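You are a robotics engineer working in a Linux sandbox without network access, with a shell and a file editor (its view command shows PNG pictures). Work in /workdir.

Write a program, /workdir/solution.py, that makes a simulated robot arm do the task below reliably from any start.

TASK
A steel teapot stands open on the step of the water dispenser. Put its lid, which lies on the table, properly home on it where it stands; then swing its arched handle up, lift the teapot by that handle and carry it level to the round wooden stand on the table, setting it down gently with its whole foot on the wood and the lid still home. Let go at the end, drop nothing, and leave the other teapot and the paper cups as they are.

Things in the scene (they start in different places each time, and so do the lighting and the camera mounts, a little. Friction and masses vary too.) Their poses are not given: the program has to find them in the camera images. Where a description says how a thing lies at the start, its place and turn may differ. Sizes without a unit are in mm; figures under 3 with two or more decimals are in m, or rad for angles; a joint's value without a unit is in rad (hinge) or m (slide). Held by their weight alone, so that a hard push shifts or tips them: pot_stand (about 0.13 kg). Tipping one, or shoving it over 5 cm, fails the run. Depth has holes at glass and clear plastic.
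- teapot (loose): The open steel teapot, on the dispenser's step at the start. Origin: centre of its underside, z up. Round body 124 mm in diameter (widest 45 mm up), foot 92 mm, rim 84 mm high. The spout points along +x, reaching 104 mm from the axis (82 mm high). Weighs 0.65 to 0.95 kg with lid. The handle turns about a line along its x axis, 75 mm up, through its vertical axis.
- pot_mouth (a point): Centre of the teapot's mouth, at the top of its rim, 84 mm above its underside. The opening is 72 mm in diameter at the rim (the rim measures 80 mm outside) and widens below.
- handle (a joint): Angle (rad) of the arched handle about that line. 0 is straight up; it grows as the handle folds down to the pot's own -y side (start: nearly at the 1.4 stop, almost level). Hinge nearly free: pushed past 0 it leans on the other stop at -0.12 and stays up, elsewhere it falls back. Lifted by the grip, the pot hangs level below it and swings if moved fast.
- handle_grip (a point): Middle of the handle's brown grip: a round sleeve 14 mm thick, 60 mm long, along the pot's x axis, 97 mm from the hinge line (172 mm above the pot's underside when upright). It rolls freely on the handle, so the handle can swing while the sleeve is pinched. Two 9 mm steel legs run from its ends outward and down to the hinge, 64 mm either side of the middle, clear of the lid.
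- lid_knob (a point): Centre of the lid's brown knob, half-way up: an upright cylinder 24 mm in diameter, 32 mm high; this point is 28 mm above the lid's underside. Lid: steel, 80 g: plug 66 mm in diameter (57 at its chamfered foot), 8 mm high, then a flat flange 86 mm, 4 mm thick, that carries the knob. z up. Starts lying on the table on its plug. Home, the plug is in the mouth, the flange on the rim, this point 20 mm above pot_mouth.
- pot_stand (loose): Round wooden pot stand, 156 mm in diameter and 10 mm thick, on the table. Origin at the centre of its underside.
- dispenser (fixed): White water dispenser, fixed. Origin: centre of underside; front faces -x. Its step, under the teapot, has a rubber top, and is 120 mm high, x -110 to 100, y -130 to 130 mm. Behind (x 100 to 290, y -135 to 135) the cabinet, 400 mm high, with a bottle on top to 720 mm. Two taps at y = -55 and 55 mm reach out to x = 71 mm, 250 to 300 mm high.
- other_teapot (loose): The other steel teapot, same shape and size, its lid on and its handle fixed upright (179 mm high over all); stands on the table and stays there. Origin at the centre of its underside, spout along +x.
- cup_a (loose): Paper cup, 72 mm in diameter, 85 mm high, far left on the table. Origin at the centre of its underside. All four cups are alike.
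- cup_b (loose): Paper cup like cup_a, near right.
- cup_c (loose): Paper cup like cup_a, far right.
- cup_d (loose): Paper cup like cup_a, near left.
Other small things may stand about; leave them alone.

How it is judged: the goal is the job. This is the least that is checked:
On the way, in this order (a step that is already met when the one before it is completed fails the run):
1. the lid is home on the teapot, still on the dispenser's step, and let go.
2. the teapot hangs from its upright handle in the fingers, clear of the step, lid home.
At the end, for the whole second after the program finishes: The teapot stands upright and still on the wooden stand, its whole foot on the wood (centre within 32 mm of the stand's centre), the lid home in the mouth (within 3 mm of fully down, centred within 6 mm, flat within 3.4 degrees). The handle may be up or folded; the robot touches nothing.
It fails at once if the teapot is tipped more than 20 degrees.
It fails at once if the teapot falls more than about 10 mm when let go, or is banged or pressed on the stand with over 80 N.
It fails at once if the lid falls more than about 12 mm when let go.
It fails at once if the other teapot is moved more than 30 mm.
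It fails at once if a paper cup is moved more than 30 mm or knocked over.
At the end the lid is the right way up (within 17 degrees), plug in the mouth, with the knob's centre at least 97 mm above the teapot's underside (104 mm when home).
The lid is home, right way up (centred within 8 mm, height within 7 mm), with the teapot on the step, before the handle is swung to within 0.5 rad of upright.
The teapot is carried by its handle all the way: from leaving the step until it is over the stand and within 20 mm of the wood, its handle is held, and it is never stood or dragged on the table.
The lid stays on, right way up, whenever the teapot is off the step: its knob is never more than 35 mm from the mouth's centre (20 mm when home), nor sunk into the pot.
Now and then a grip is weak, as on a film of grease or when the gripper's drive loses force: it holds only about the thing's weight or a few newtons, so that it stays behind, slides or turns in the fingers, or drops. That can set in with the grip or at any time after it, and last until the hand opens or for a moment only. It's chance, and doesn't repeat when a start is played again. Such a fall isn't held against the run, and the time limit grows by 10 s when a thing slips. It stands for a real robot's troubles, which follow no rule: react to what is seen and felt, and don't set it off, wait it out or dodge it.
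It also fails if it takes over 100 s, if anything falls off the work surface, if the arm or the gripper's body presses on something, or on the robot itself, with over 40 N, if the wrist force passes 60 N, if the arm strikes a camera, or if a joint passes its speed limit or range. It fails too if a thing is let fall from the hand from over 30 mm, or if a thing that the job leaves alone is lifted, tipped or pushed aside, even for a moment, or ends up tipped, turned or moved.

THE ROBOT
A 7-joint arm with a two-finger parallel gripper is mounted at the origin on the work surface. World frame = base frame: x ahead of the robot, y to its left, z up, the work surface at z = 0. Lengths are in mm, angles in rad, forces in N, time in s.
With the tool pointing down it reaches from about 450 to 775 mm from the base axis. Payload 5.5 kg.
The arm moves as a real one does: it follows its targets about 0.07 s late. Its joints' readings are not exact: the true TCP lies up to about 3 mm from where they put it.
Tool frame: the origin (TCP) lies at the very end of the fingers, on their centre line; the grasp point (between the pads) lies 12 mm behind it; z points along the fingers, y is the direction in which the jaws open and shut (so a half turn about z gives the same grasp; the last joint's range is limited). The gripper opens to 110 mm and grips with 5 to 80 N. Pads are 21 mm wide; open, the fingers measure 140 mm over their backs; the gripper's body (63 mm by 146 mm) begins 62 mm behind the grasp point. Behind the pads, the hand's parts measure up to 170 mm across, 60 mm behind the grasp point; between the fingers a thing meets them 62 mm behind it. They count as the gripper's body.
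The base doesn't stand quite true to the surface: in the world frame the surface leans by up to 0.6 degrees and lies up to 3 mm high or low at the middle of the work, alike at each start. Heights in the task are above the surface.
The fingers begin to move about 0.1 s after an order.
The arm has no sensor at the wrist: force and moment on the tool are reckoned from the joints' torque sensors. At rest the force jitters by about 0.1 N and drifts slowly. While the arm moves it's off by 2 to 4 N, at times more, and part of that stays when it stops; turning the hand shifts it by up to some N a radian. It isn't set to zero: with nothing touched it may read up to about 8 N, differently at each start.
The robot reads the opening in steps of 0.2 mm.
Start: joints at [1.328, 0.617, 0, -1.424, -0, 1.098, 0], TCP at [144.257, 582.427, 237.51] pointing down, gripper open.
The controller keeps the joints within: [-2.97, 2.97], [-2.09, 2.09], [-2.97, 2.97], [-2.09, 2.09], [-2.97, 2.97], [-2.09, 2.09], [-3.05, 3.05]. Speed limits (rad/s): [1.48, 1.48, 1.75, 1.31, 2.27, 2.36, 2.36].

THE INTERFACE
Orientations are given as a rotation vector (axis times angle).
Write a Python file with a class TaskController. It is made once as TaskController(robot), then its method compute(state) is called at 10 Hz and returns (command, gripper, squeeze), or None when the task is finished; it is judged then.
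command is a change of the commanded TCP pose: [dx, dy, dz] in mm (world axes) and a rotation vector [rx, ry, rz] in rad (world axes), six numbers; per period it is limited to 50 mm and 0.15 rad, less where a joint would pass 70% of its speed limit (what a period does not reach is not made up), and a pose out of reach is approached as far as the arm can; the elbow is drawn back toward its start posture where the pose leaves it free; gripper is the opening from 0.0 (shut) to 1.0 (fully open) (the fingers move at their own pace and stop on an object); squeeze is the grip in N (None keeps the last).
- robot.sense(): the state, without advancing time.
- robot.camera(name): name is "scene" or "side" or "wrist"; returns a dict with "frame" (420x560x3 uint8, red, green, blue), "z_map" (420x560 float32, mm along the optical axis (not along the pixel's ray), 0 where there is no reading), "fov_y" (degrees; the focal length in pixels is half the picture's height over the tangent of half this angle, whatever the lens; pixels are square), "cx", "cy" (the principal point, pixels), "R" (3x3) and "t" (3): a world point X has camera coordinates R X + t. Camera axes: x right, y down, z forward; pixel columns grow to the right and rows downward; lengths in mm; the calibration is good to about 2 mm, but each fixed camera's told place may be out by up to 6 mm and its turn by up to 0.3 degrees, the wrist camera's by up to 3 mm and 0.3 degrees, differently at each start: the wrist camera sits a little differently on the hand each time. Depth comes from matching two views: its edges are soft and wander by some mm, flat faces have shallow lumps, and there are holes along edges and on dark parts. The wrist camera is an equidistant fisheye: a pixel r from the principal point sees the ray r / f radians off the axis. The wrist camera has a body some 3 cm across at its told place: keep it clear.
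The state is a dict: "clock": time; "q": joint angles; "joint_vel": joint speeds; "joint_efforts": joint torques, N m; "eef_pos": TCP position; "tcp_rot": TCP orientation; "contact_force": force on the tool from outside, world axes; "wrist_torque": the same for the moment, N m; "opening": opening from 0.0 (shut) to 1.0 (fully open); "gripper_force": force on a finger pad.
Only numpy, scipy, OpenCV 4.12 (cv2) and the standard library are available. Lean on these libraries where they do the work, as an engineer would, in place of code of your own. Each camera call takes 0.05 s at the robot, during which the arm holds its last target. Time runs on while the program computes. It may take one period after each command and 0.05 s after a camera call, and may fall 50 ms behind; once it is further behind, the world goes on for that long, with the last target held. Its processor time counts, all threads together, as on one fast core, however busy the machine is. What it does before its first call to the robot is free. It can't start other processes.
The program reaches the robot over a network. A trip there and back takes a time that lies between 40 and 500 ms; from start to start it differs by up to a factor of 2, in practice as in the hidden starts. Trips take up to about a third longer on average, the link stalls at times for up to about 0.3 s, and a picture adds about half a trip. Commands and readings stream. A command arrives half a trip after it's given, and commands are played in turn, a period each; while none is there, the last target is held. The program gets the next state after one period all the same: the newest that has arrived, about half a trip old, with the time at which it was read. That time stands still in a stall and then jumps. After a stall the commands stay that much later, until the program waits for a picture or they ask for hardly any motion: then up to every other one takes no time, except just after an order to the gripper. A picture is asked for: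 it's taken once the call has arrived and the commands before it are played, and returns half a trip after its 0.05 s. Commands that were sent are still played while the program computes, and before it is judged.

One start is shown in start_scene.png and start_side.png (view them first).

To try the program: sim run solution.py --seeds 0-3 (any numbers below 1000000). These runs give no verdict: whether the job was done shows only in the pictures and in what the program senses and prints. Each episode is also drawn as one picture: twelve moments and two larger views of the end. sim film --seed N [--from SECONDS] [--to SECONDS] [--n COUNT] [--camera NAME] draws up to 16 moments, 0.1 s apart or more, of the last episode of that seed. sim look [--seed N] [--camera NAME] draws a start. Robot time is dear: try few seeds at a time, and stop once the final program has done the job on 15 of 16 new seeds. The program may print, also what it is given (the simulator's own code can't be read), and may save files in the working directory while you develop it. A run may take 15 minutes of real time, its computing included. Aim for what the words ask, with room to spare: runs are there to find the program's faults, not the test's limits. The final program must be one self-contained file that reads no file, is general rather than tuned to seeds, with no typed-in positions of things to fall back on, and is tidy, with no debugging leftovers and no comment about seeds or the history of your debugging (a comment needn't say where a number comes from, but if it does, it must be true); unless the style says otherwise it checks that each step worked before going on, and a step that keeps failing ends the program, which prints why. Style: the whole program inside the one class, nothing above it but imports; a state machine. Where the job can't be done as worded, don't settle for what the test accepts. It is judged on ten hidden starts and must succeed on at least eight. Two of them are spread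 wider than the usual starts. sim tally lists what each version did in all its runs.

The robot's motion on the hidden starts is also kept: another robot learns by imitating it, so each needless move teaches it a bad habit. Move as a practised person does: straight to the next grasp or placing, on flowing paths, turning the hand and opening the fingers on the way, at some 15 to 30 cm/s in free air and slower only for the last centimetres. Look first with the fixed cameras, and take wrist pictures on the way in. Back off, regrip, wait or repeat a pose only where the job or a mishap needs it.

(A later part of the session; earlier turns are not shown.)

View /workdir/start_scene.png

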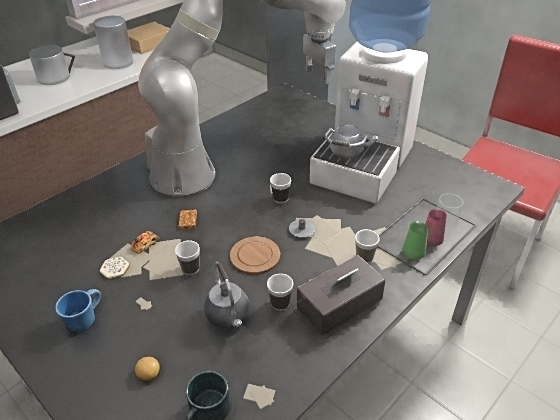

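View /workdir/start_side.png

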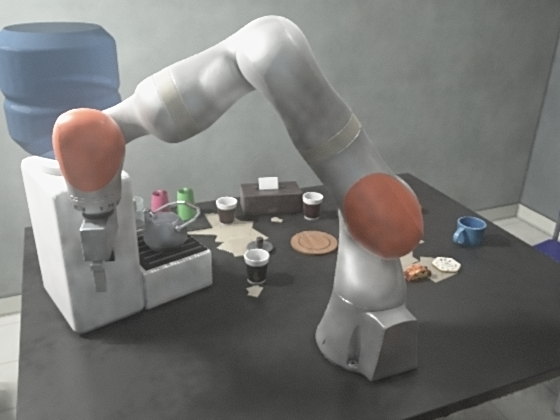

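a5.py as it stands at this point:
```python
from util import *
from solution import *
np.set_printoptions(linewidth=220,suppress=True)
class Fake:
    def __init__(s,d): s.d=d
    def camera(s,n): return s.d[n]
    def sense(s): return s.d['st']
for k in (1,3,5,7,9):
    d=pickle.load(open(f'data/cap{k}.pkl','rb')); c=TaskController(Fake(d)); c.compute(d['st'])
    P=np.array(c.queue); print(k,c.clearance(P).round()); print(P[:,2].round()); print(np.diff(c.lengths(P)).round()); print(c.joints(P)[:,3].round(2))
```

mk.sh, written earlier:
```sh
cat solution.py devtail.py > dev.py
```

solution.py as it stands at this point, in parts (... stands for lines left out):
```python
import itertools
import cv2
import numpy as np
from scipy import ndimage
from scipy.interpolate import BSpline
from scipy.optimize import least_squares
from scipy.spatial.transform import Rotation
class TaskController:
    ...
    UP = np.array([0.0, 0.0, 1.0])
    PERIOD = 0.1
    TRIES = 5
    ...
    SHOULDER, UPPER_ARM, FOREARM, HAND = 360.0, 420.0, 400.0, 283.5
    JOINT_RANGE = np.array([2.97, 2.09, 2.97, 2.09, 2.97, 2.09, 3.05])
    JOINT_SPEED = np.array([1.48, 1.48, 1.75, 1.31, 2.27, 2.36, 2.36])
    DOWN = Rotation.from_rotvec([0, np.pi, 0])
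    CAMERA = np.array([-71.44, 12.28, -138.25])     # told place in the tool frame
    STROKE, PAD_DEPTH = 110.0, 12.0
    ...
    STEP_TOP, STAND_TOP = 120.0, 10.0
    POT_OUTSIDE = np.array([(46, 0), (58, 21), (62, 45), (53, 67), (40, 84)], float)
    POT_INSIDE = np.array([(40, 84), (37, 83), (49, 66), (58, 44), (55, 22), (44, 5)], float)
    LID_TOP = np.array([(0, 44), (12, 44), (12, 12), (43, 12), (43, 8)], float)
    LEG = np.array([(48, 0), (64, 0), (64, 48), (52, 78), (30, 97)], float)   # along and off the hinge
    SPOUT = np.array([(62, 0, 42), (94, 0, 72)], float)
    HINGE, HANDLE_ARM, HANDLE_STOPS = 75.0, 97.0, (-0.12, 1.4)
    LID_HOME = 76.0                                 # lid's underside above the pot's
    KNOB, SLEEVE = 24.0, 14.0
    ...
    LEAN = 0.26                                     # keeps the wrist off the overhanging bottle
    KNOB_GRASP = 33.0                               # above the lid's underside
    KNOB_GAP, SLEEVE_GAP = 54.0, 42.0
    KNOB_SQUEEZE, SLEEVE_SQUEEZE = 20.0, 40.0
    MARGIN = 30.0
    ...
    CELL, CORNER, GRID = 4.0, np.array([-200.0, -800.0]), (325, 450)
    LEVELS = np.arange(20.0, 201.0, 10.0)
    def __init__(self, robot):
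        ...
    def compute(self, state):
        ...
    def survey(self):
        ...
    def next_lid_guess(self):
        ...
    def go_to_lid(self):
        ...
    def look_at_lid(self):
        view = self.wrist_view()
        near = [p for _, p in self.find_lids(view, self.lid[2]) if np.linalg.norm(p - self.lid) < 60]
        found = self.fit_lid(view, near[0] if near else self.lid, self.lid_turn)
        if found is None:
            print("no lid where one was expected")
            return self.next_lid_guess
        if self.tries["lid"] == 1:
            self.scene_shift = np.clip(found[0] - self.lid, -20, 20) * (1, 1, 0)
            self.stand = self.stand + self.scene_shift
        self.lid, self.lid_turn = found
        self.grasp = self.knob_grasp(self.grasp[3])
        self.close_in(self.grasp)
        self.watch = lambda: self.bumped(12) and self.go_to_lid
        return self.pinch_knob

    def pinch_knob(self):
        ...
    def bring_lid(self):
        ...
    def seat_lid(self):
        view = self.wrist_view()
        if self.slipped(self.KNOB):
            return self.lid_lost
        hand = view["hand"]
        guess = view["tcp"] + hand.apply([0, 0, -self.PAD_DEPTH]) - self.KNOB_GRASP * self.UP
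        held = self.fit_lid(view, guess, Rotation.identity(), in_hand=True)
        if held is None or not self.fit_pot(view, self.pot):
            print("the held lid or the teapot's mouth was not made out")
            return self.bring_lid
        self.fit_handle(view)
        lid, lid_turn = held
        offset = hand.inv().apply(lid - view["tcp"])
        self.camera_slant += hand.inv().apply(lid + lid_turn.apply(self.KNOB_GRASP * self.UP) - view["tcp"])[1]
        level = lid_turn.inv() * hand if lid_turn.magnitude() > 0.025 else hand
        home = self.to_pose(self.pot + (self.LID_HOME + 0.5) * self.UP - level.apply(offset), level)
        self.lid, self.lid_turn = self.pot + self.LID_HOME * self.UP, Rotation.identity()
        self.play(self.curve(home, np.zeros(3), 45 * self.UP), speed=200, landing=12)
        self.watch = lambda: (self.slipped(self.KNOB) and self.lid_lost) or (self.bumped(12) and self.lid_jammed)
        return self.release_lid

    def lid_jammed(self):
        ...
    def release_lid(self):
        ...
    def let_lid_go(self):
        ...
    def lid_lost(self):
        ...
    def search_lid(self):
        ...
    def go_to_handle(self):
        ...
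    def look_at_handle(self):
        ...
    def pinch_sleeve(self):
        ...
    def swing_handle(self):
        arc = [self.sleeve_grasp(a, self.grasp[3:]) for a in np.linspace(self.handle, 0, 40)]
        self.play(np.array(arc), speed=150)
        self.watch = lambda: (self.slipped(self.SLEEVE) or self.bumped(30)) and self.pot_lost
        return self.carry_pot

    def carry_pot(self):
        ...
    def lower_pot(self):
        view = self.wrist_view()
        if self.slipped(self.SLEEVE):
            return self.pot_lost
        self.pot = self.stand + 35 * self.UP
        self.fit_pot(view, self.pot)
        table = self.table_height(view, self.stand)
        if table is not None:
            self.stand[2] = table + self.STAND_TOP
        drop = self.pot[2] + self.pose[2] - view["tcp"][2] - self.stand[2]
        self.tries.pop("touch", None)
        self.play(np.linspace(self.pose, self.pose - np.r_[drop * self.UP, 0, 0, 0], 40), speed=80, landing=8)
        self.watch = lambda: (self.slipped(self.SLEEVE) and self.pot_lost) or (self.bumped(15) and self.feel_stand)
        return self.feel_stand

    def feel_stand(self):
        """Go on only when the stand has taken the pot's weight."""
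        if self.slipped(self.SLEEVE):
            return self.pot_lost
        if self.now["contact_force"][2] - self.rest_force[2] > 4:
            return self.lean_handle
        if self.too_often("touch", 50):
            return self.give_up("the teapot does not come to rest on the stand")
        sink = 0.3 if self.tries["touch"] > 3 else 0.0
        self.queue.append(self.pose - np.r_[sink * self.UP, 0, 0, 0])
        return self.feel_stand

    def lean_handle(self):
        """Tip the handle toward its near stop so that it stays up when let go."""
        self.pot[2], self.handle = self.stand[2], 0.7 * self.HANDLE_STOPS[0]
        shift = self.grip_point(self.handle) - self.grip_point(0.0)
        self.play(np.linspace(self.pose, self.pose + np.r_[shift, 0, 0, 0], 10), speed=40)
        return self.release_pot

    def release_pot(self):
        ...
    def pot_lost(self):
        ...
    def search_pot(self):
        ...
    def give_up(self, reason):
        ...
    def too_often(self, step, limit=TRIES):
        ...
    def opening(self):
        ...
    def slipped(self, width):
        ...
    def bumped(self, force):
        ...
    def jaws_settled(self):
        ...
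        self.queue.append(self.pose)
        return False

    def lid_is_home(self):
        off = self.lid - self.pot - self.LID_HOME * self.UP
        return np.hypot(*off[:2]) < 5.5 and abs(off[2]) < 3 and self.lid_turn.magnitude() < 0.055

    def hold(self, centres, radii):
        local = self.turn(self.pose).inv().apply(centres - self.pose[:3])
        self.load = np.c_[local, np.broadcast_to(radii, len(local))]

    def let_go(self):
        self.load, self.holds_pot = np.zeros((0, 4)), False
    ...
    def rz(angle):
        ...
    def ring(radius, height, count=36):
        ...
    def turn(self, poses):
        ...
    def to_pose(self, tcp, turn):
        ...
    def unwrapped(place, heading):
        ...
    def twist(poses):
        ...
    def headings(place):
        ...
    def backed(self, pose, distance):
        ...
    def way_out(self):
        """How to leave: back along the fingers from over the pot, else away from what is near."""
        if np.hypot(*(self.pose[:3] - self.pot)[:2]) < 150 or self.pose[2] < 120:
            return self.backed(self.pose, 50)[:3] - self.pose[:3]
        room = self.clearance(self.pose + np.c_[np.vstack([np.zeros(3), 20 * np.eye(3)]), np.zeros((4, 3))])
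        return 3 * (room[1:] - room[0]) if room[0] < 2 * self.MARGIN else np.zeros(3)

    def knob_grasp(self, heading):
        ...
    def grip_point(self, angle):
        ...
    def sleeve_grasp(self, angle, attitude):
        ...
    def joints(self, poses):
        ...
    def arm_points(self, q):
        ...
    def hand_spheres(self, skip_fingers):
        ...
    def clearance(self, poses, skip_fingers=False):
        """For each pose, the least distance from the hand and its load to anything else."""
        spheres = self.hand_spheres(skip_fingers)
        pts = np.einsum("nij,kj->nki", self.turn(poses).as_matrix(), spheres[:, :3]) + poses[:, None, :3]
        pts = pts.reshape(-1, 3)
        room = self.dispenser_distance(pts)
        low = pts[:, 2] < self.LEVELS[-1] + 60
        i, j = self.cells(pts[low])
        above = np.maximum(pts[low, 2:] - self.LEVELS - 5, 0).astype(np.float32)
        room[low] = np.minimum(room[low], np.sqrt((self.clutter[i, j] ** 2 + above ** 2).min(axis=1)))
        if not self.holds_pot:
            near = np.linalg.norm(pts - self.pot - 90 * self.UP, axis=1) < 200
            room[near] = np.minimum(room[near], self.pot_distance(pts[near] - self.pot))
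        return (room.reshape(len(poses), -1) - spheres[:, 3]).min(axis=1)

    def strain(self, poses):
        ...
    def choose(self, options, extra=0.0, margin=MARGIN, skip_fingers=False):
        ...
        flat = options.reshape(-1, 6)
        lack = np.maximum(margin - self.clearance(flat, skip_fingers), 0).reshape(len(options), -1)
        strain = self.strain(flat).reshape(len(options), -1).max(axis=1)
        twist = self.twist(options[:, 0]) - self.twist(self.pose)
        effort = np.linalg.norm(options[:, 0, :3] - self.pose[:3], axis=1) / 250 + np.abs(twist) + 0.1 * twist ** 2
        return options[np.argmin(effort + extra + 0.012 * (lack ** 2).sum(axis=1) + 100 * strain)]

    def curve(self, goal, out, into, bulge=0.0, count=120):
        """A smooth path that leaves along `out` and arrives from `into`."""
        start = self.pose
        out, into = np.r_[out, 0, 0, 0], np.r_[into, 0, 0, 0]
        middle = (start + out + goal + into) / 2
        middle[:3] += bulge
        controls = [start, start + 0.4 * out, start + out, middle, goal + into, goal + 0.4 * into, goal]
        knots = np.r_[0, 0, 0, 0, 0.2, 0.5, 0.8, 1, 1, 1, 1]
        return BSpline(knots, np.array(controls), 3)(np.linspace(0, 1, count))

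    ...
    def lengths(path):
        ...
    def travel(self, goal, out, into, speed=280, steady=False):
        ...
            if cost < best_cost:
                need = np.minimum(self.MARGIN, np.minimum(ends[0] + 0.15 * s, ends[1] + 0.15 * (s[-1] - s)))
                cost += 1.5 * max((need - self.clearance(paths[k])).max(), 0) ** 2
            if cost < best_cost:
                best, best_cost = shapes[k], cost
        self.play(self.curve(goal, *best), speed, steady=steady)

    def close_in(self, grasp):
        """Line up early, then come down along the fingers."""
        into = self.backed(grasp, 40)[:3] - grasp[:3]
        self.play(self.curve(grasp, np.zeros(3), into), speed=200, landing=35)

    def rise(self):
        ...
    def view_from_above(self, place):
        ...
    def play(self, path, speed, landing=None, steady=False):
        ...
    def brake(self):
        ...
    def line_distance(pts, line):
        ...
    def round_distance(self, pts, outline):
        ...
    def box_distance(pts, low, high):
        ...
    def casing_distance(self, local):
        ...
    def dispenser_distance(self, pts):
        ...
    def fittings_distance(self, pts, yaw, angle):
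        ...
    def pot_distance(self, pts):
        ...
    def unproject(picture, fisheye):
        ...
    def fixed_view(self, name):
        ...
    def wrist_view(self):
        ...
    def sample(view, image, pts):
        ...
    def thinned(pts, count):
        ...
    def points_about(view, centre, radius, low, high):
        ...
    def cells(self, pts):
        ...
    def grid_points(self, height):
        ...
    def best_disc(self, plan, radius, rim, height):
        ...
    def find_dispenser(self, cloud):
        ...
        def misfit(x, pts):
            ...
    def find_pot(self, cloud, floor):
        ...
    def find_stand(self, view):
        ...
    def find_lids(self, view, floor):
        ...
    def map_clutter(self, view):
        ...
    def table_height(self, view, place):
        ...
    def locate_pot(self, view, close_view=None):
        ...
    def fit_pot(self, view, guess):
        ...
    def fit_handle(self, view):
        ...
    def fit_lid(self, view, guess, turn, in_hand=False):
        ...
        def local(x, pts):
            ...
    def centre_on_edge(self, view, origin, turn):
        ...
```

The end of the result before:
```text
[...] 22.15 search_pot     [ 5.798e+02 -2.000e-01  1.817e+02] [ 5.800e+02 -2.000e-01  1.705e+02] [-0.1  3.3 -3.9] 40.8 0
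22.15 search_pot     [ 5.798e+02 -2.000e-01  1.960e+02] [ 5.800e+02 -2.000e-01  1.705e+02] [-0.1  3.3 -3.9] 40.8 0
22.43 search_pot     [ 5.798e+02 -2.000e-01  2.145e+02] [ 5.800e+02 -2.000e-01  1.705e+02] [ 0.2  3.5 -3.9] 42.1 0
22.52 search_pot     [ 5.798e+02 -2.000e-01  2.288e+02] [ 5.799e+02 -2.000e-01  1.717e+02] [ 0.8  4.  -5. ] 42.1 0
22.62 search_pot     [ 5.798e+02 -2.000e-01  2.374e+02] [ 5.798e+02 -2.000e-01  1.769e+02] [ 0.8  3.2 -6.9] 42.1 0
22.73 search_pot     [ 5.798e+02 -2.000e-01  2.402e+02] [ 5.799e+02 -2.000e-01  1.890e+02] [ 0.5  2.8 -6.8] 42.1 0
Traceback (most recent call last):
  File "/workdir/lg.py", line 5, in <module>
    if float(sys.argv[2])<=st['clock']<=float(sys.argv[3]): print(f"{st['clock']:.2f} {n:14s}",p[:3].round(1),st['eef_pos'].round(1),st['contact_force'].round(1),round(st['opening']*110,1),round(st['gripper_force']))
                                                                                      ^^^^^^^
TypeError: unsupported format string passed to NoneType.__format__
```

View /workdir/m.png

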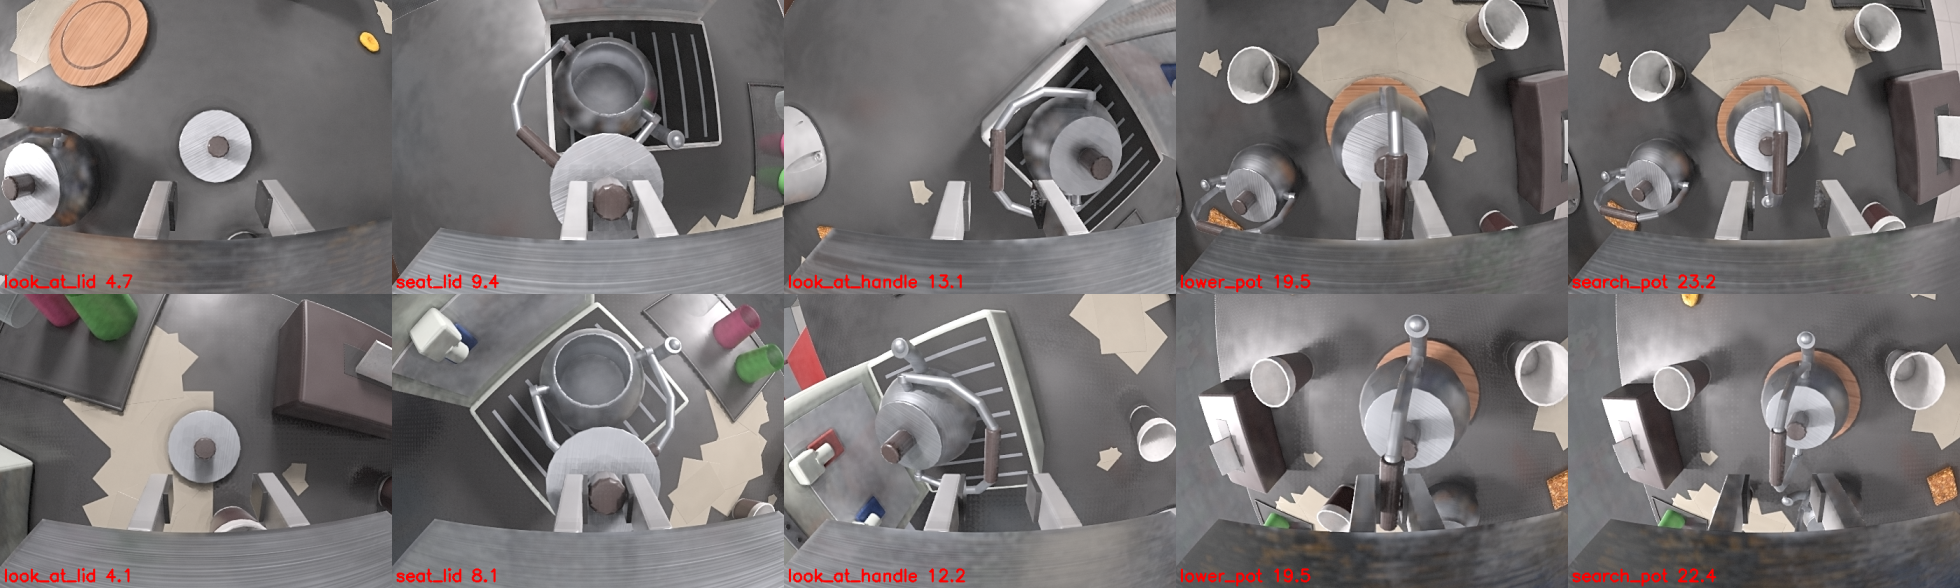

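```bash
cd /workdir; python3 - <<'E'
s=open('solution.py').read()
def rep(a,b):
    global s
    assert s.count(a)==1,a
    s=s.replace(a,b)
a=s.index("    def curve("); b=s.index("    def close_in")
s=s[:a]+'''    def curve(self, goal, out, into, bulges=np.zeros((2, 3)), count=120):
        """A smooth path that leaves along `out` and arrives from `into`."""
        start = self.pose
        out, into = np.r_[out, 0, 0, 0], np.r_[into, 0, 0, 0]
        middle = np.linspace(start + out, goal + into, 4)[1:3]
        middle[:, :3] += bulges
        controls = [start, start + 0.4 * out, start + out, *middle, goal + into, goal + 0.4 * into, goal]
        knots = np.r_[0, 0, 0, 0, 0.12, 0.36, 0.64, 0.88, 1, 1, 1, 1]
        return BSpline(knots, np.array(controls), 3)(np.linspace(0, 1, count))

    def travel(self, goal, out, into, speed=280, steady=False):
        """Queue a curve to the goal, bent no more than it takes to keep clear and in reach."""
        side = np.cross(self.UP, goal[:3] - self.pose[:3])
        side /= max(np.linalg.norm(side), 1.0)
        ends = np.array([self.pose, goal])
        room, end_strain = self.clearance(ends), self.strain(ends).max()

        def shaped(x, count):
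            bulges = np.outer(x[2:4], self.UP) + np.outer(x[4:], side)
            return self.curve(goal, out + x[0] * self.UP, into + x[1] * self.UP, bulges, count)

        def faults(x):
            path = shaped(x, 36)
            gone, left = np.linalg.norm(path[:, None, :3] - ends[:, :3], axis=2).T
            need = np.minimum(self.MARGIN + 5, np.minimum(room[0] + 0.25 * gone, room[1] + 0.25 * left))
            return np.r_[np.maximum(need - self.clearance(path), 0),
                         200 * np.maximum(self.strain(path) - end_strain, 0),
                         0.06 * x[:2], 0.04 * x[2:], 0.03 * (x[2] - x[3]), 0.03 * (x[4] - x[5])]

        def slopes(x):
            here = faults(x)
            return np.array([faults(x + step) - here for step in 8 * np.eye(6)]).T / 8

        fits = []
        for start in ((5, 5, 20, 20, 0, 0), (50, 90, 130, 130, 0, 0)):
            fits.append(least_squares(faults, start, slopes, bounds=((0, 0, 0, 0, -300, -300), 300),
                                      x_scale=60, max_nfev=10, ftol=0.02))
            if fits[-1].fun[:-8].max() < 8:
                break
        self.play(shaped(min(fits, key=lambda fit: fit.cost).x, 120), speed, steady=steady)

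'''+s[b:]
rep('''        i, j = self.cells(pts[low])
        above = np.maximum(pts[low, 2:] - self.LEVELS - 5, 0).astype(np.float32)
        room[low] = np.minimum(room[low], np.sqrt((self.clutter[i, j] ** 2 + above ** 2).min(axis=1)))
''','''        beside = self.clutter[self.cells(pts[low] - self.scene_shift)]
        above = pts[low, 2:] - self.LEVELS - 5
        gaps = np.where(beside > 0, np.hypot(beside, np.maximum(above, 0)), above)
        room[low] = np.minimum(room[low], gaps.min(axis=1))
''')
rep('''            self.scene_shift = np.clip(found[0] - self.lid, -20, 20) * (1, 1, 0)
            self.stand = self.stand + self.scene_shift
''','''            self.align_survey(found[0] - self.lid)
''')
rep('''    def hold(self''','''    def align_survey(self, shift):
        """Move what the fixed camera found by its error, as the wrist camera shows it."""
        self.scene_shift = np.clip(shift, -20, 20) * (1, 1, 0)
        for place in (self.dispenser, self.pot, self.other_pot, self.stand):
            if place is not None:
                place += self.scene_shift

    def hold(self''')
rep("self.LID_HOME + 0.5","self.LID_HOME + 1.5")
rep('''        arc = [self.sleeve_grasp(a, self.grasp[3:]) for a in np.linspace(self.handle, 0, 40)]
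        self.play(np.array(arc), speed=150)
''','''        arc = np.array([self.sleeve_grasp(a, self.grasp[3:]) for a in np.linspace(self.handle, 0, 40)])
        arc[:, 2] += np.linspace(0, 1, len(arc)) ** 2       # rather lift the pot than press on it
        self.play(arc, speed=150)
''')
rep("drop = self.pot[2] + self.pose[2] - view[\"tcp\"][2] - self.stand[2]","drop = self.pot[2] + self.pose[2] - view[\"tcp\"][2] - self.stand[2] - 0.5")
rep('''        sink = 0.3 if self.tries["touch"] > 3 else 0.0
        self.queue.append(self.pose - np.r_[sink * self.UP, 0, 0, 0])
''','''        self.queue.append(self.pose - np.r_[0.25 * self.UP, 0, 0, 0])
''')
rep('''        shift = self.grip_point(self.handle) - self.grip_point(0.0)
''','''        shift = self.grip_point(self.handle) - self.grip_point(0.0)
        shift[2] += np.clip(self.now["eef_pos"][2] - self.pose[2], 0, 2)     # undo the overshoot
''')
open('solution.py','w').write(s)
E
sed -i 's/{n:14s}/{str(n):14s}/; 1a np.set_printoptions(suppress=True)' lg.py
OMP_NUM_THREADS=1 python3 off.py | head -12 | cut -c1-7,100-;  python3 a5.py
```

View /workdir/m.png

```text
0 0.58 .] 0 32 35.0 [21.] 0.31 0.0
1 0.44 .] 0 42 57.0 [45.] 0.41 0.0029237231772127337
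2 0.38 .] 0 33 35.0 [25.] 0.13 0.0
3 0.3 [ 0.] 0 33 30.0 [35.] 1.28 0.0009660714880336818
4 0.32 .] 1 26 35.0 [29.] 0.35 0.0
5 0.32 .] 0 27 34.0 [14.] 1.95 0.002494411767806015
6 0.27   0.] 0 35 35.0 [30.] -1.04 0.0
7 0.34   0.] 0 40 11.0 [19.] 2.87 0.0
8 0.31 .] 1 36 34.0 [32.] 2.15 0.005933869240907386
9 0.28 .] 0 45 12.0 [56.] -0.5 0.0034448856965551555
10 0.330.] 1 32 33.0 [18.] 1.26 0.0
11 0.27   0.] 0 37 37.0 [29.] 0.32 0.0021425992492897783
1 [ 57.  68.  79.  83.  85.  90. 102. 100.  93.  90.  90.  91.  95. 101. 176. 193. 211. 224. 236. 250. 264. 279. 295. 311. 328. 346. 365. 384. 403. 422. 442. 459. 476.  83.  86.  92.  94.  90.  82.  75.  72.  70.]
[245. 253. 264. 273. 279. 285. 290. 294. 298. 301. 304. 307. 309. 312. 315. 317. 319. 321. 322. 323. 323. 322. 321. 319. 315. 311. 306. 300. 293. 285. 277. 267. 256. 244. 230. 212. 192. 169. 149. 135. 128. 123.]
Traceback (most recent call last):
  File "/workdir/a5.py", line 10, in <module>
    P=np.array(c.queue); print(k,c.clearance(P).round()); print(P[:,2].round()); print(np.diff(c.lengths(P)).round()); print(c.joints(P)[:,3].round(2))
                                                                                               ^^^^^^^^^
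AttributeError: 'TaskController' object has no attribute 'lengths'
```

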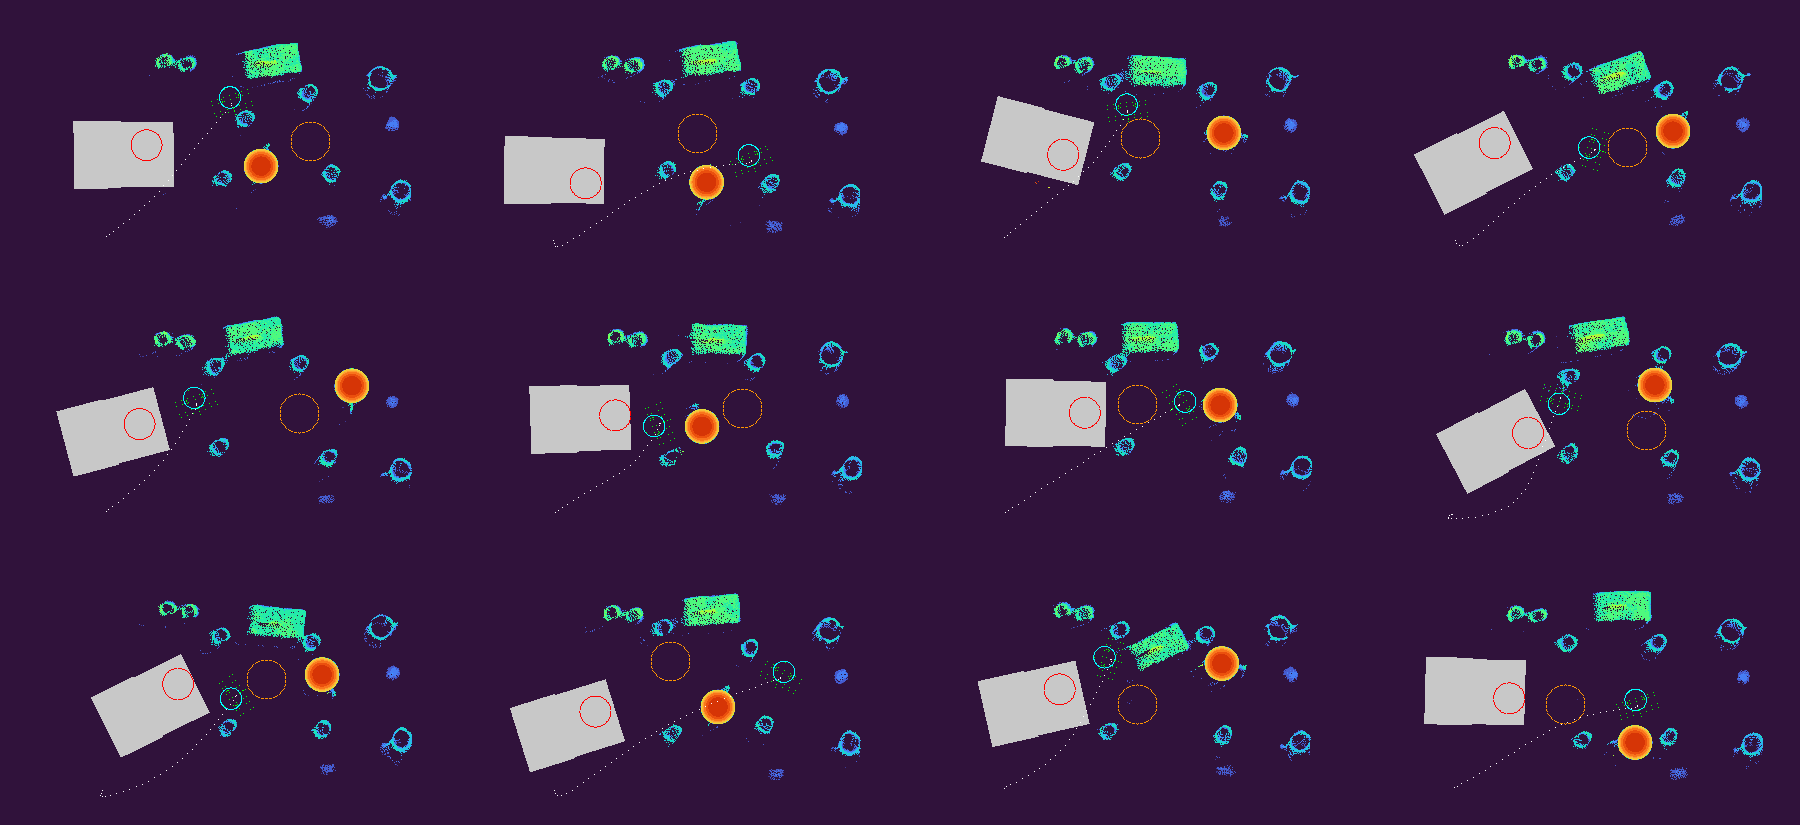

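```bash
cd /workdir; python3 - <<'E'
s=open('solution.py').read()
a="        return 3 * (room[1:] - room[0]) if room[0] < 2 * self.MARGIN else np.zeros(3)\n"
assert a in s
s=s.replace(a,'''        inward = -self.pose[:3] * (1, 1, 0) / np.hypot(*self.pose[:2])
        return room[1:] - room[0] + 50 * inward if room[0] < 1.5 * self.MARGIN else np.zeros(3)
''').replace("else away from what is near.","else in and away from what is near.")
open('solution.py','w').write(s)
E
OMP_NUM_THREADS=1 python3 off.py | head -12 | cut -c1-7,100-; sh mk.sh; sim run dev.py --seeds 2-7 | cut -c1-150
```

```text
0 0.37 .] 0 32 35.0 [21.] 0.31 0.0
1 0.27 .] 0 39 45.0 [45.] 0.41 0.0035484020036897213
2 0.29 .] 0 33 35.0 [25.] 0.13 0.0
3 0.3 [ 0.] 0 32 26.0 [35.] 1.28 0.0014790000829693617
4 0.33 .] 1 26 35.0 [29.] 0.35 0.0
5 0.31 .] 0 27 34.0 [14.] 1.95 0.002494411767806015
6 0.28   0.] 0 35 35.0 [30.] -1.04 0.0
7 0.44   0.] 0 40 6.0 [19.] 2.87 0.0
8 0.34 .] 1 34 33.0 [32.] 2.15 0.003303646115535075
9 0.31 .] 0 44 10.0 [56.] -0.5 0.0033332699923608877
10 0.330.] 1 32 33.0 [18.] 1.26 0.0
11 0.28   0.] 0 37 37.0 [29.] 0.32 0.0021425992492897783
seed 2: ran (21.97 s, 0.75 s of it while the program computed)
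  peaks (forces smoothed over 0.04 s; joint_speed as a share of its limit): {'wrist_N': 10.55, 'joint_speed': 0.42}
  printed:
    0.0 ->look_at_lid cpu=0.34 F=[-0.2 -0.4 -3.7] w=110.0 g=0 n=33 clr=35 to [656.  88. 123.] [ 0.13  0.   -0.26]
       lid (array([ 0.4, -3.4, -0.1]), array([-0.1, -0.2]))
    3.8 ->pinch_knob cpu=0.14 F=[-1.6 -0.9 -4.6] w=53.9 g=0 n=9 clr=25 to [680.  91.  21.] [ 0.13  0.   -0.26]
    5.6 ->seat_lid cpu=0.13 F=[-2.8 -1.2 -1.9] w=23.5 g=20 n=23 clr=9 to [392. 283. 270.] [ 0.63  0.   -0.26]
       lid (array([ 0.4, -0.9,  0.6]), array([-0.2, -0.2]))
       pot True [481.9 330.8 118.6] [  5.1 -13.7  -1.4]
       handle True 226.2 1.4
    8.0 ->release_lid cpu=0.14 F=[-1.8 -1.2 -3.8] w=23.5 g=20 n=15 clr=-7 to [484. 333. 217.] [ 0.63  0.   -0.26]
    10.2 ->look_at_handle cpu=0.21 F=[-0.6 -1.8 -3.4] w=36.3 g=0 n=11 clr=3 to [401. 385. 269.] [ 0.81  0.   -0.28]
       pot True [482.5 330.8 120.4] [0.6 0.  1.7]
       handle True 226.1 1.4
       lid (array([-0.2,  0.1, -1. ]), array([-0.3, -0.4]))
    11.3 ->pinch_sleeve cpu=0.20 F=[-1.2 -0.6 -4.7] w=42.1 g=0 n=8 clr=9 to [416. 400. 198.] [ 0.8   0.   -0.28]
    13.0 ->carry_pot cpu=0.01 F=[-0.6 -0.7 -3.3] w=13.1 g=40 n=11 clr=-1 to [485. 334. 280.] [ 0.8   0.   -0.28]
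    14.2 ->lower_pot cpu=0.05 F=[ -0.4  -0.3 -12.8] w=13.1 g=40 n=27 clr=3 to [545.  36. 205.] [ 0.26  0.   -0.28]
       pot True [541.4  39.1  45. ] [-0.3  4.   0. ]
    17.0 ->feel_stand cpu=0.13 F=[ -0.8  -1.3 -15.4] w=13.1 g=40 n=9 clr=49 to [545.  36. 169.] [ 0.26  0.   -0.28]
    18.7 ->release_pot cpu=0.00 F=[-3.  -1.8 -2.6] w=13.1 g=40 
    19.4 ->search_pot cpu=0.00 F=[-0.8 -0.  -4.7] w=39.5 g=0 n=6 clr=7 to [529.  23. 236.] [ 0.26  0.   -0.28]
       pot True [542.1  33.4   9.1] [-3.1 -1.4  9.1]
       handle True 195.3 -0.068
       lid (array([-0.1,  0.7, -0.6]), array([-0.2, -0.2]))
    done: the teapot stands on the stand with its lid home
    20.2 ->None cpu=0.18 F=[-1.5 -1.4 -4.5] w=42.1 g=0 
    id 18449_67 slant -0.8 shift [-2. -1. -0.]
seed 3: ran (22.95 s, 0.76 s of it while the program computed)
  peaks (forces smoothed over 0.04 s; joint_speed as a share of its limit): {'wrist_N': 9.4, 'joint_speed': 0.51}
  printed:
    0.0 ->look_at_lid cpu=0.39 F=[1.5 0.7 1.6] w=110.0 g=0 n=32 clr=26 to [501.  19. 123.] [ 1.28  0.   -0.26]
       lid (array([ 2.8, -1.4,  1.6]), array([-0.1,  0. ]))
    3.8 ->pinch_knob cpu=0.18 F=[ 1.8 -1.7  0. ] w=53.9 g=0 n=9 clr=33 to [501.  52.  23.] [ 1.28  0.   -0.26]
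    5.6 ->seat_lid cpu=0.10 F=[ 1.9 -0.8  1.5] w=23.5 g=20 n=19 clr=29 to [531. 322. 270.] [ 1.69  0.   -0.26]
       lid (array([0.4, 0.4, 0.3]), array([-0.2, -0. ]))
       pot True [518.4 430.7 121.4] [-0.2  4.   1.4]
       handle True 342.7 1.399
    7.6 ->release_lid cpu=0.20 F=[ 0.9 -3.2  0.4] w=23.5 g=20 n=15 clr=-7 to [518. 433. 220.] [ 1.69 -0.   -0.26]
    9.9 ->look_at_handle cpu=0.10 F=[1.2 0.2 2. ] w=32.1 g=0 n=16 clr=4 to [496. 328. 273.] [ 2.84 -0.15 -0.15]
       pot True [519.2 430.9 122.1] [0.8 0.1 0.7]
       handle True 342.4 1.4
       lid (array([-0.9, -0.6, -0.6]), array([-0.3, -0.5]))
    11.6 ->pinch_sleeve cpu=0.20 F=[-0.3  0.4  0.4] w=42.1 g=0 n=8 clr=9 to [489. 342. 200.] [ 2.83 -0.15 -0.15]
    13.2 ->carry_pot cpu=0.00 F=[0.7 3.3 0.3] w=13.1 g=40 n=11 clr=-3 to [518. 433. 281.] [ 2.83 -0.15 -0.15]
    14.5 ->lower_pot cpu=0.16 F=[ 0.8  1.2 -4.7] w=13.1 g=40 n=37 clr=4 to [ 502. -102.  204.] [ 2.19 -0.15 -0.15]
       pot True [ 502.8 -102.6   46.3] [1.7 1.9 1.3]
    18.3 ->feel_stand cpu=0.07 F=[ 1.  -0.7 -7. ] w=13.1 g=40 n=9 clr=28 to [ 501. -102.  170.] [ 2.19 -0.15 -0.15]
    19.8 ->release_pot cpu=0.00 F=[ 0.1  1.4 -1. ] w=13.1 g=40 
    20.5 ->search_pot cpu=0.00 F=[-1.6  0.4 -0.6] w=39.9 g=0 n=6 clr=8 to [ 506. -111.  238.] [ 2.19 -0.15 -0.15]
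       pot True [ 500.7 -105.    11.6] [ 5.4 -1.1 11.6]
       handle True 305.7 -0.081
       lid (array([-0.9,  0.6, -0. ]), array([-0.5, -0.2]))
    done: the teapot stands on the stand with its lid home
    21.2 ->None cpu=0.25 F=[-0.4 -0.1  1.7] w=42.1 g=0 
    id 18449_33 slant -0.4 shift [-7.  7.  0.]
seed 4: ran (23.34 s, 0.77 s of it while the program computed)
  peaks (forces smoothed over 0.04 s; joint_speed as a share of its limit): {'wrist_N': 11.41, 'joint_speed': 0.47}
  printed:
    0.0 ->look_at_lid cpu=0.55 F=[-4.5 -1.  -1. ] w=110.0 g=0 n=26 clr=35 to [584. 213. 123.] [ 0.35  0.   -0.26]
       lid (array([ 3.3,  1.3, -0.6]), array([-0.,  0.]))
    3.3 ->pinch_knob cpu=0.14 F=[-3.9  2.4 -1.3] w=53.9 g=0 n=9 clr=29 to [618. 219.  21.] [ 0.35  0.   -0.26]
    5.2 ->seat_lid cpu=0.17 F=[-3.8  2.6 -1.4] w=23.5 g=20 n=20 clr=21 to [430. 368. 270.] [ 0.71  0.   -0.26]
       lid (array([ 0.3, -0.2,  0.3]), array([-0.2, -0.1]))
       pot True [508.1 437.3 118.4] [-1.8  0.7 -1.6]
       handle True 336.0 1.4
    7.3 ->release_lid cpu=0.14 F=[-4.3  1.7 -1.1] w=23.5 g=20 n=15 clr=-7 to [510. 440. 217.] [ 0.71  0.   -0.26]
    9.7 ->look_at_handle cpu=0.10 F=[-3.1 -0.2  0.3] w=36.3 g=0 n=16 clr=4 to [474. 338. 270.] [-0.42  0.15  0.15]
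       pot True [507.2 437.  118.8] [-0.9 -0.3  0.4]
       handle True 336.1 1.4
       lid (array([-0.3,  0.3, -0.2]), array([ 0. , -0.3]))
    11.4 ->pinch_sleeve cpu=0.18 F=[-2.3  3.4 -0.4] w=42.1 g=0 n=8 clr=9 to [467. 352. 197.] [-0.42  0.15  0.15]
    13.0 ->carry_pot cpu=0.00 F=[-1.   5.2 -0.7] w=13.1 g=40 n=11 clr=-3 to [506. 440. 278.] [-0.42  0.15  0.15]
    14.2 ->lower_pot cpu=0.06 F=[-1.9  1.6 -2.9] w=13.1 g=40 n=41 clr=1 to [ 554. -201.  204.] [-1.55  0.15  0.15]
       pot True [ 552.5 -201.8   45.5] [0.  1.4 0.5]
    18.4 ->feel_stand cpu=0.06 F=[-0.6  2.6 -8.3] w=13.1 g=40 n=9 clr=81 to [ 554. -201.  168.] [-1.55  0.15  0.15]
    20.3 ->release_pot cpu=0.00 F=[-0.8  3.  -3.2] w=13.1 g=40 
    21.0 ->search_pot cpu=0.00 F=[-2.4  2.1  0.3] w=40.4 g=0 n=6 clr=10 to [ 552. -211.  235.] [-1.55  0.15  0.15]
       pot True [ 552.7 -202.2    8.1] [-0.   5.3  8.1]
       handle True 270.7 -0.078
       lid (array([0.1, 0.5, 0.2]), array([-0.1, -0.2]))
    done: the teapot stands on the stand with its lid home
    21.7 ->None cpu=0.19 F=[ 0.2  2.9 -0.5] w=42.1 g=0 
    id 18449_75 slant -0.2 shift [ 8. -3. -0.]
seed 5: ran (22.92 s, 1.06 s of it while the program computed)
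  peaks (forces smoothed over 0.04 s; joint_speed as a share of its limit): {'wrist_N': 10.08, 'joint_speed': 0.52}
  printed:
    0.0 ->look_at_lid cpu=0.37 F=[-0.1 -2.6 -0.7] w=110.0 g=0 n=27 clr=34 to [503. 159. 123.] [ 1.95  0.   -0.26]
       lid (array([-0. ,  3.8, -1.5]), array([-0.4, -0.3]))
    3.2 ->pinch_knob cpu=0.16 F=[-1.1 -4.3 -1. ] w=53.9 g=0 n=10 clr=14 to [491. 192.  20.] [ 1.95  0.   -0.26]
    5.2 ->seat_lid cpu=0.42 F=[ 0.4 -4.   2.1] w=23.5 g=20 n=21 clr=13 to [576. 247. 270.] [ 1.97  0.   -0.26]
       lid (array([1.1, 0.6, 0.9]), array([-0.3, -0.3]))
       pot True [540.1 349.4 118.6] [ 5.2  5.2 -1.4]
       handle True 307.4 1.4
    7.7 ->release_lid cpu=0.22 F=[ 0.5 -5.  -1.5] w=23.5 g=20 n=15 clr=-8 to [538. 352. 217.] [ 1.97 -0.   -0.26]
    10.0 ->look_at_handle cpu=0.17 F=[ 0.8 -4.4  0.9] w=41.0 g=0 n=11 clr=3 to [470. 284. 270.] [ 2.22  0.   -0.15]
       pot True [539.4 348.6 119.1] [-0.6 -0.8  0.5]
       handle True 306.7 1.4
       lid (array([-0.4, -0.5, -0.4]), array([-0.2, -0.4]))
    11.2 ->pinch_sleeve cpu=0.13 F=[ 0.2 -4.6 -0.2] w=42.1 g=0 n=8 clr=9 to [462. 293. 197.] [ 2.21  0.   -0.15]
    12.9 ->carry_pot cpu=0.00 F=[-1.9 -5.5  1.6] w=13.1 g=40 n=11 clr=-1 to [538. 350. 278.] [ 2.21  0.   -0.15]
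    14.1 ->lower_pot cpu=0.09 F=[-0.2 -4.1 -5.2] w=13.1 g=40 n=40 clr=1 to [ 563. -163.  204.] [ 1.31  0.   -0.15]
       pot True [ 562.8 -164.7   45.7] [0.3 0.2 0.7]
    18.2 ->feel_stand cpu=0.10 F=[-0.5 -3.3 -8. ] w=13.1 g=40 n=9 clr=46 to [ 563. -163.  167.] [ 1.31  0.   -0.15]
    19.7 ->release_pot cpu=0.00 F=[ 2.  -3.4  4.1] w=13.1 g=40 
    20.4 ->search_pot cpu=0.00 F=[-1.5 -3.8 -0.3] w=39.5 g=0 n=6 clr=10 to [ 568. -175.  236.] [ 1.31  0.   -0.15]
       pot True [ 562.6 -165.7    8.7] [-0.2 -3.9  8.7]
       handle True 255.5 -0.076
       lid (array([-1. ,  0.4, -0.2]), array([-0.2, -0.2]))
    done: the teapot stands on the stand with its lid home
    21.1 ->None cpu=0.24 F=[ 0.7 -2.7  1.7] w=42.1 g=0 
    id 18449_10 slant -1.1 shift [-1.  7. -0.]
seed 6: ran (23.88 s, 0.86 s of it while the program computed)
  peaks (forces smoothed over 0.04 s; joint_speed as a share of its limit): {'wrist_N': 10.32, 'joint_speed': 0.49}
  printed:
    0.0 ->look_at_lid cpu=0.42 F=[-0.6  3.7  0.3] w=110.0 g=0 n=35 clr=35 to [ 579. -122.  123.] [-1.04 -0.   -0.26]
       lid (array([-3.1, -2.2,  1.9]), array([ 0.3, -0. ]))
    4.1 ->pinch_knob cpu=0.19 F=[-0.5 -3.4  2.3] w=53.9 g=0 n=9 clr=30 to [ 592. -145.   23.] [-1.04 -0.   -0.26]
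    6.1 ->seat_lid cpu=0.07 F=[-4.  -1.4  2.4] w=23.5 g=21 n=25 clr=23 to [441. 254. 270.] [ 0.04 -0.   -0.26]
       lid (array([-0.1, -1.4, -5.9]), array([0.3, 0.1]))
       pot True [541.9 262.7 121.9] [-4.   3.8  1.9]
       handle True 52.3 1.4
    8.7 ->release_lid cpu=0.22 F=[-1.8  1.2  1. ] w=23.3 g=20 n=15 clr=-6 to [545. 264. 227.] [ 0.04  0.   -0.26]
    11.1 ->look_at_handle cpu=0.27 F=[-0.9  0.4  2.1] w=37.0 g=0 n=17 clr=4 to [619. 192. 273.] [ 0.91  0.15 -0.15]
       pot True [541.1 262.1 123.1] [-0.8 -0.6  1.2]
       handle True 52.6 1.4
       lid (array([ 0.7,  0.9, -1.1]), array([-0.2, -0.2]))
    12.9 ->pinch_sleeve cpu=0.14 F=[0.4 3.7 1.2] w=42.1 g=0 n=8 clr=9 to [617. 207. 201.] [ 0.92  0.15 -0.15]
    14.9 ->carry_pot cpu=0.00 F=[-0.2  3.   2.4] w=13.1 g=40 n=11 clr=-3 to [541. 265. 282.] [ 0.92  0.15 -0.15]
    16.1 ->lower_pot cpu=0.09 F=[-1.   4.3 -5.4] w=13.1 g=40 n=24 clr=5 to [580.  51. 204.] [ 0.48  0.15 -0.15]
       pot True [575.8  51.8  45.7] [-3.   3.9  0.7]
    18.6 ->feel_stand cpu=0.06 F=[-0.1  2.4 -8.1] w=13.1 g=40 n=9 clr=49 to [579.  51. 171.] [ 0.48  0.15 -0.15]
    20.4 ->release_pot cpu=0.00 F=[-0.9  2.3 -2.8] w=13.1 g=40 
    21.2 ->search_pot cpu=0.00 F=[ 0.4  0.6 -0. ] w=33.3 g=0 n=6 clr=6 to [571.  44. 239.] [ 0.48  0.15 -0.15]
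       pot True [577.   50.5  12.5] [-6.2 -1.4 12.5]
       handle True 27.1 -0.059
       lid (array([ 0.8,  0.2, -0.8]), array([-0.2,  0.1]))
    done: the teapot stands on the stand with its lid home
    21.9 ->None cpu=0.21 F=[ 1.3  2.6 -0.6] w=42.1 g=0 
    id 18490_31 slant -1.6 shift [-1. -0.  0.]
seed 7: ran (24.05 s, 0.97 s of it while the program computed)
  peaks (forces smoothed over 0.04 s; joint_speed as a share of its limit): {'wrist_N': 10.17, 'joint_speed': 0.59}
  printed:
    0.0 ->look_at_lid cpu=0.47 F=[ 0.9 -2.5  0.1] w=110.0 g=0 n=40 clr=6 to [606. 155. 123.] [ 2.87 -0.   -0.26]
       lid (array([0.6, 0.9, 0.9]), array([-0. , -0.4]))
    4.5 ->pinch_knob cpu=0.11 F=[-0.3 -1.  -0.6] w=53.9 g=0 n=9 clr=19 to [588. 154.  22.] [ 2.87  0.   -0.26]
    6.4 ->seat_lid cpu=0.28 F=[-0.7 -1.3  1.6] w=23.5 g=20 n=20 clr=10 to [577. 256. 270.] [ 2.93  0.   -0.26]
       lid (array([-0.1, -0.3,  0.7]), array([-0. , -0.6]))
       pot True [467.1 282.2 119.7] [-7.   4.2 -0.3]
       handle True 71.3 1.391
    8.6 ->release_lid cpu=0.21 F=[-0.8 -2.3  0.7] w=23.5 g=20 n=15 clr=-7 to [464. 283. 218.] [ 2.93 -0.   -0.26]
    10.9 ->look_at_handle cpu=0.19 F=[-1.3 -2.6  2.1] w=36.3 g=0 n=20 clr=4 to [563. 240. 272.] [ 1.24  0.15 -0.15]
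       pot True [464.8 281.9 120.8] [-2.3 -0.4  1.1]
       handle True 71.2 1.4
       lid (array([ 0.2, -0.7, -0.9]), array([-0.3, -0.2]))
    13.0 ->pinch_sleeve cpu=0.14 F=[-0.9 -2.   0.4] w=42.1 g=0 n=8 clr=9 to [554. 254. 199.] [ 1.24  0.15 -0.15]
    14.8 ->carry_pot cpu=0.00 F=[ 1.9 -3.6  0. ] w=13.1 g=40 n=11 clr=-3 to [464. 285. 280.] [ 1.24  0.15 -0.15]
    16.0 ->lower_pot cpu=0.10 F=[ 3.1 -3.9 -8.6] w=13.1 g=40 n=34 clr=3 to [ 485. -193.  204.] [ 0.42  0.15 -0.15]
       pot True [ 480.9 -191.4   46.2] [-3.1  4.7  1.2]
    19.5 ->feel_stand cpu=0.10 F=[ 1.9 -4.  -8.6] w=13.1 g=40 n=9 clr=1 to [ 485. -193.  168.] [ 0.41  0.15 -0.15]
    20.9 ->release_pot cpu=0.00 F=[-1.2 -4.2  1.8] w=13.1 g=40 
    21.6 ->search_pot cpu=0.00 F=[ 1.3 -4.7  0.3] w=40.4 g=0 n=6 clr=6 to [ 476. -199.  236.] [ 0.41  0.15 -0.15]
       pot True [ 482.2 -193.9   10.1] [-5.   0.8 10.1]
       handle True 23.8 -0.063
       lid (array([-0.7, -0.7, -0.7]), array([-0.2,  0.1]))
    done: the teapot stands on the stand with its lid home
    22.3 ->None cpu=0.24 F=[ 0.6 -4.5  0. ] w=42.1 g=0 
    id 18492_43 slant 0.4 shift [ 8. -8.  0.]
seed 2 drawn, picture: /workdir/pics/film_23_2.png
seed 3 drawn, picture: /workdir/pics/film_23_3.png
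seed 4 drawn, picture: /workdir/pics/film_23_4.png
seed 5 drawn, picture: /workdir/pics/film_23_5.png
seed 6 drawn, picture: /workdir/pics/film_23_6.png
seed 7 drawn, picture: /workdir/pics/film_23_7.png
6 run
```

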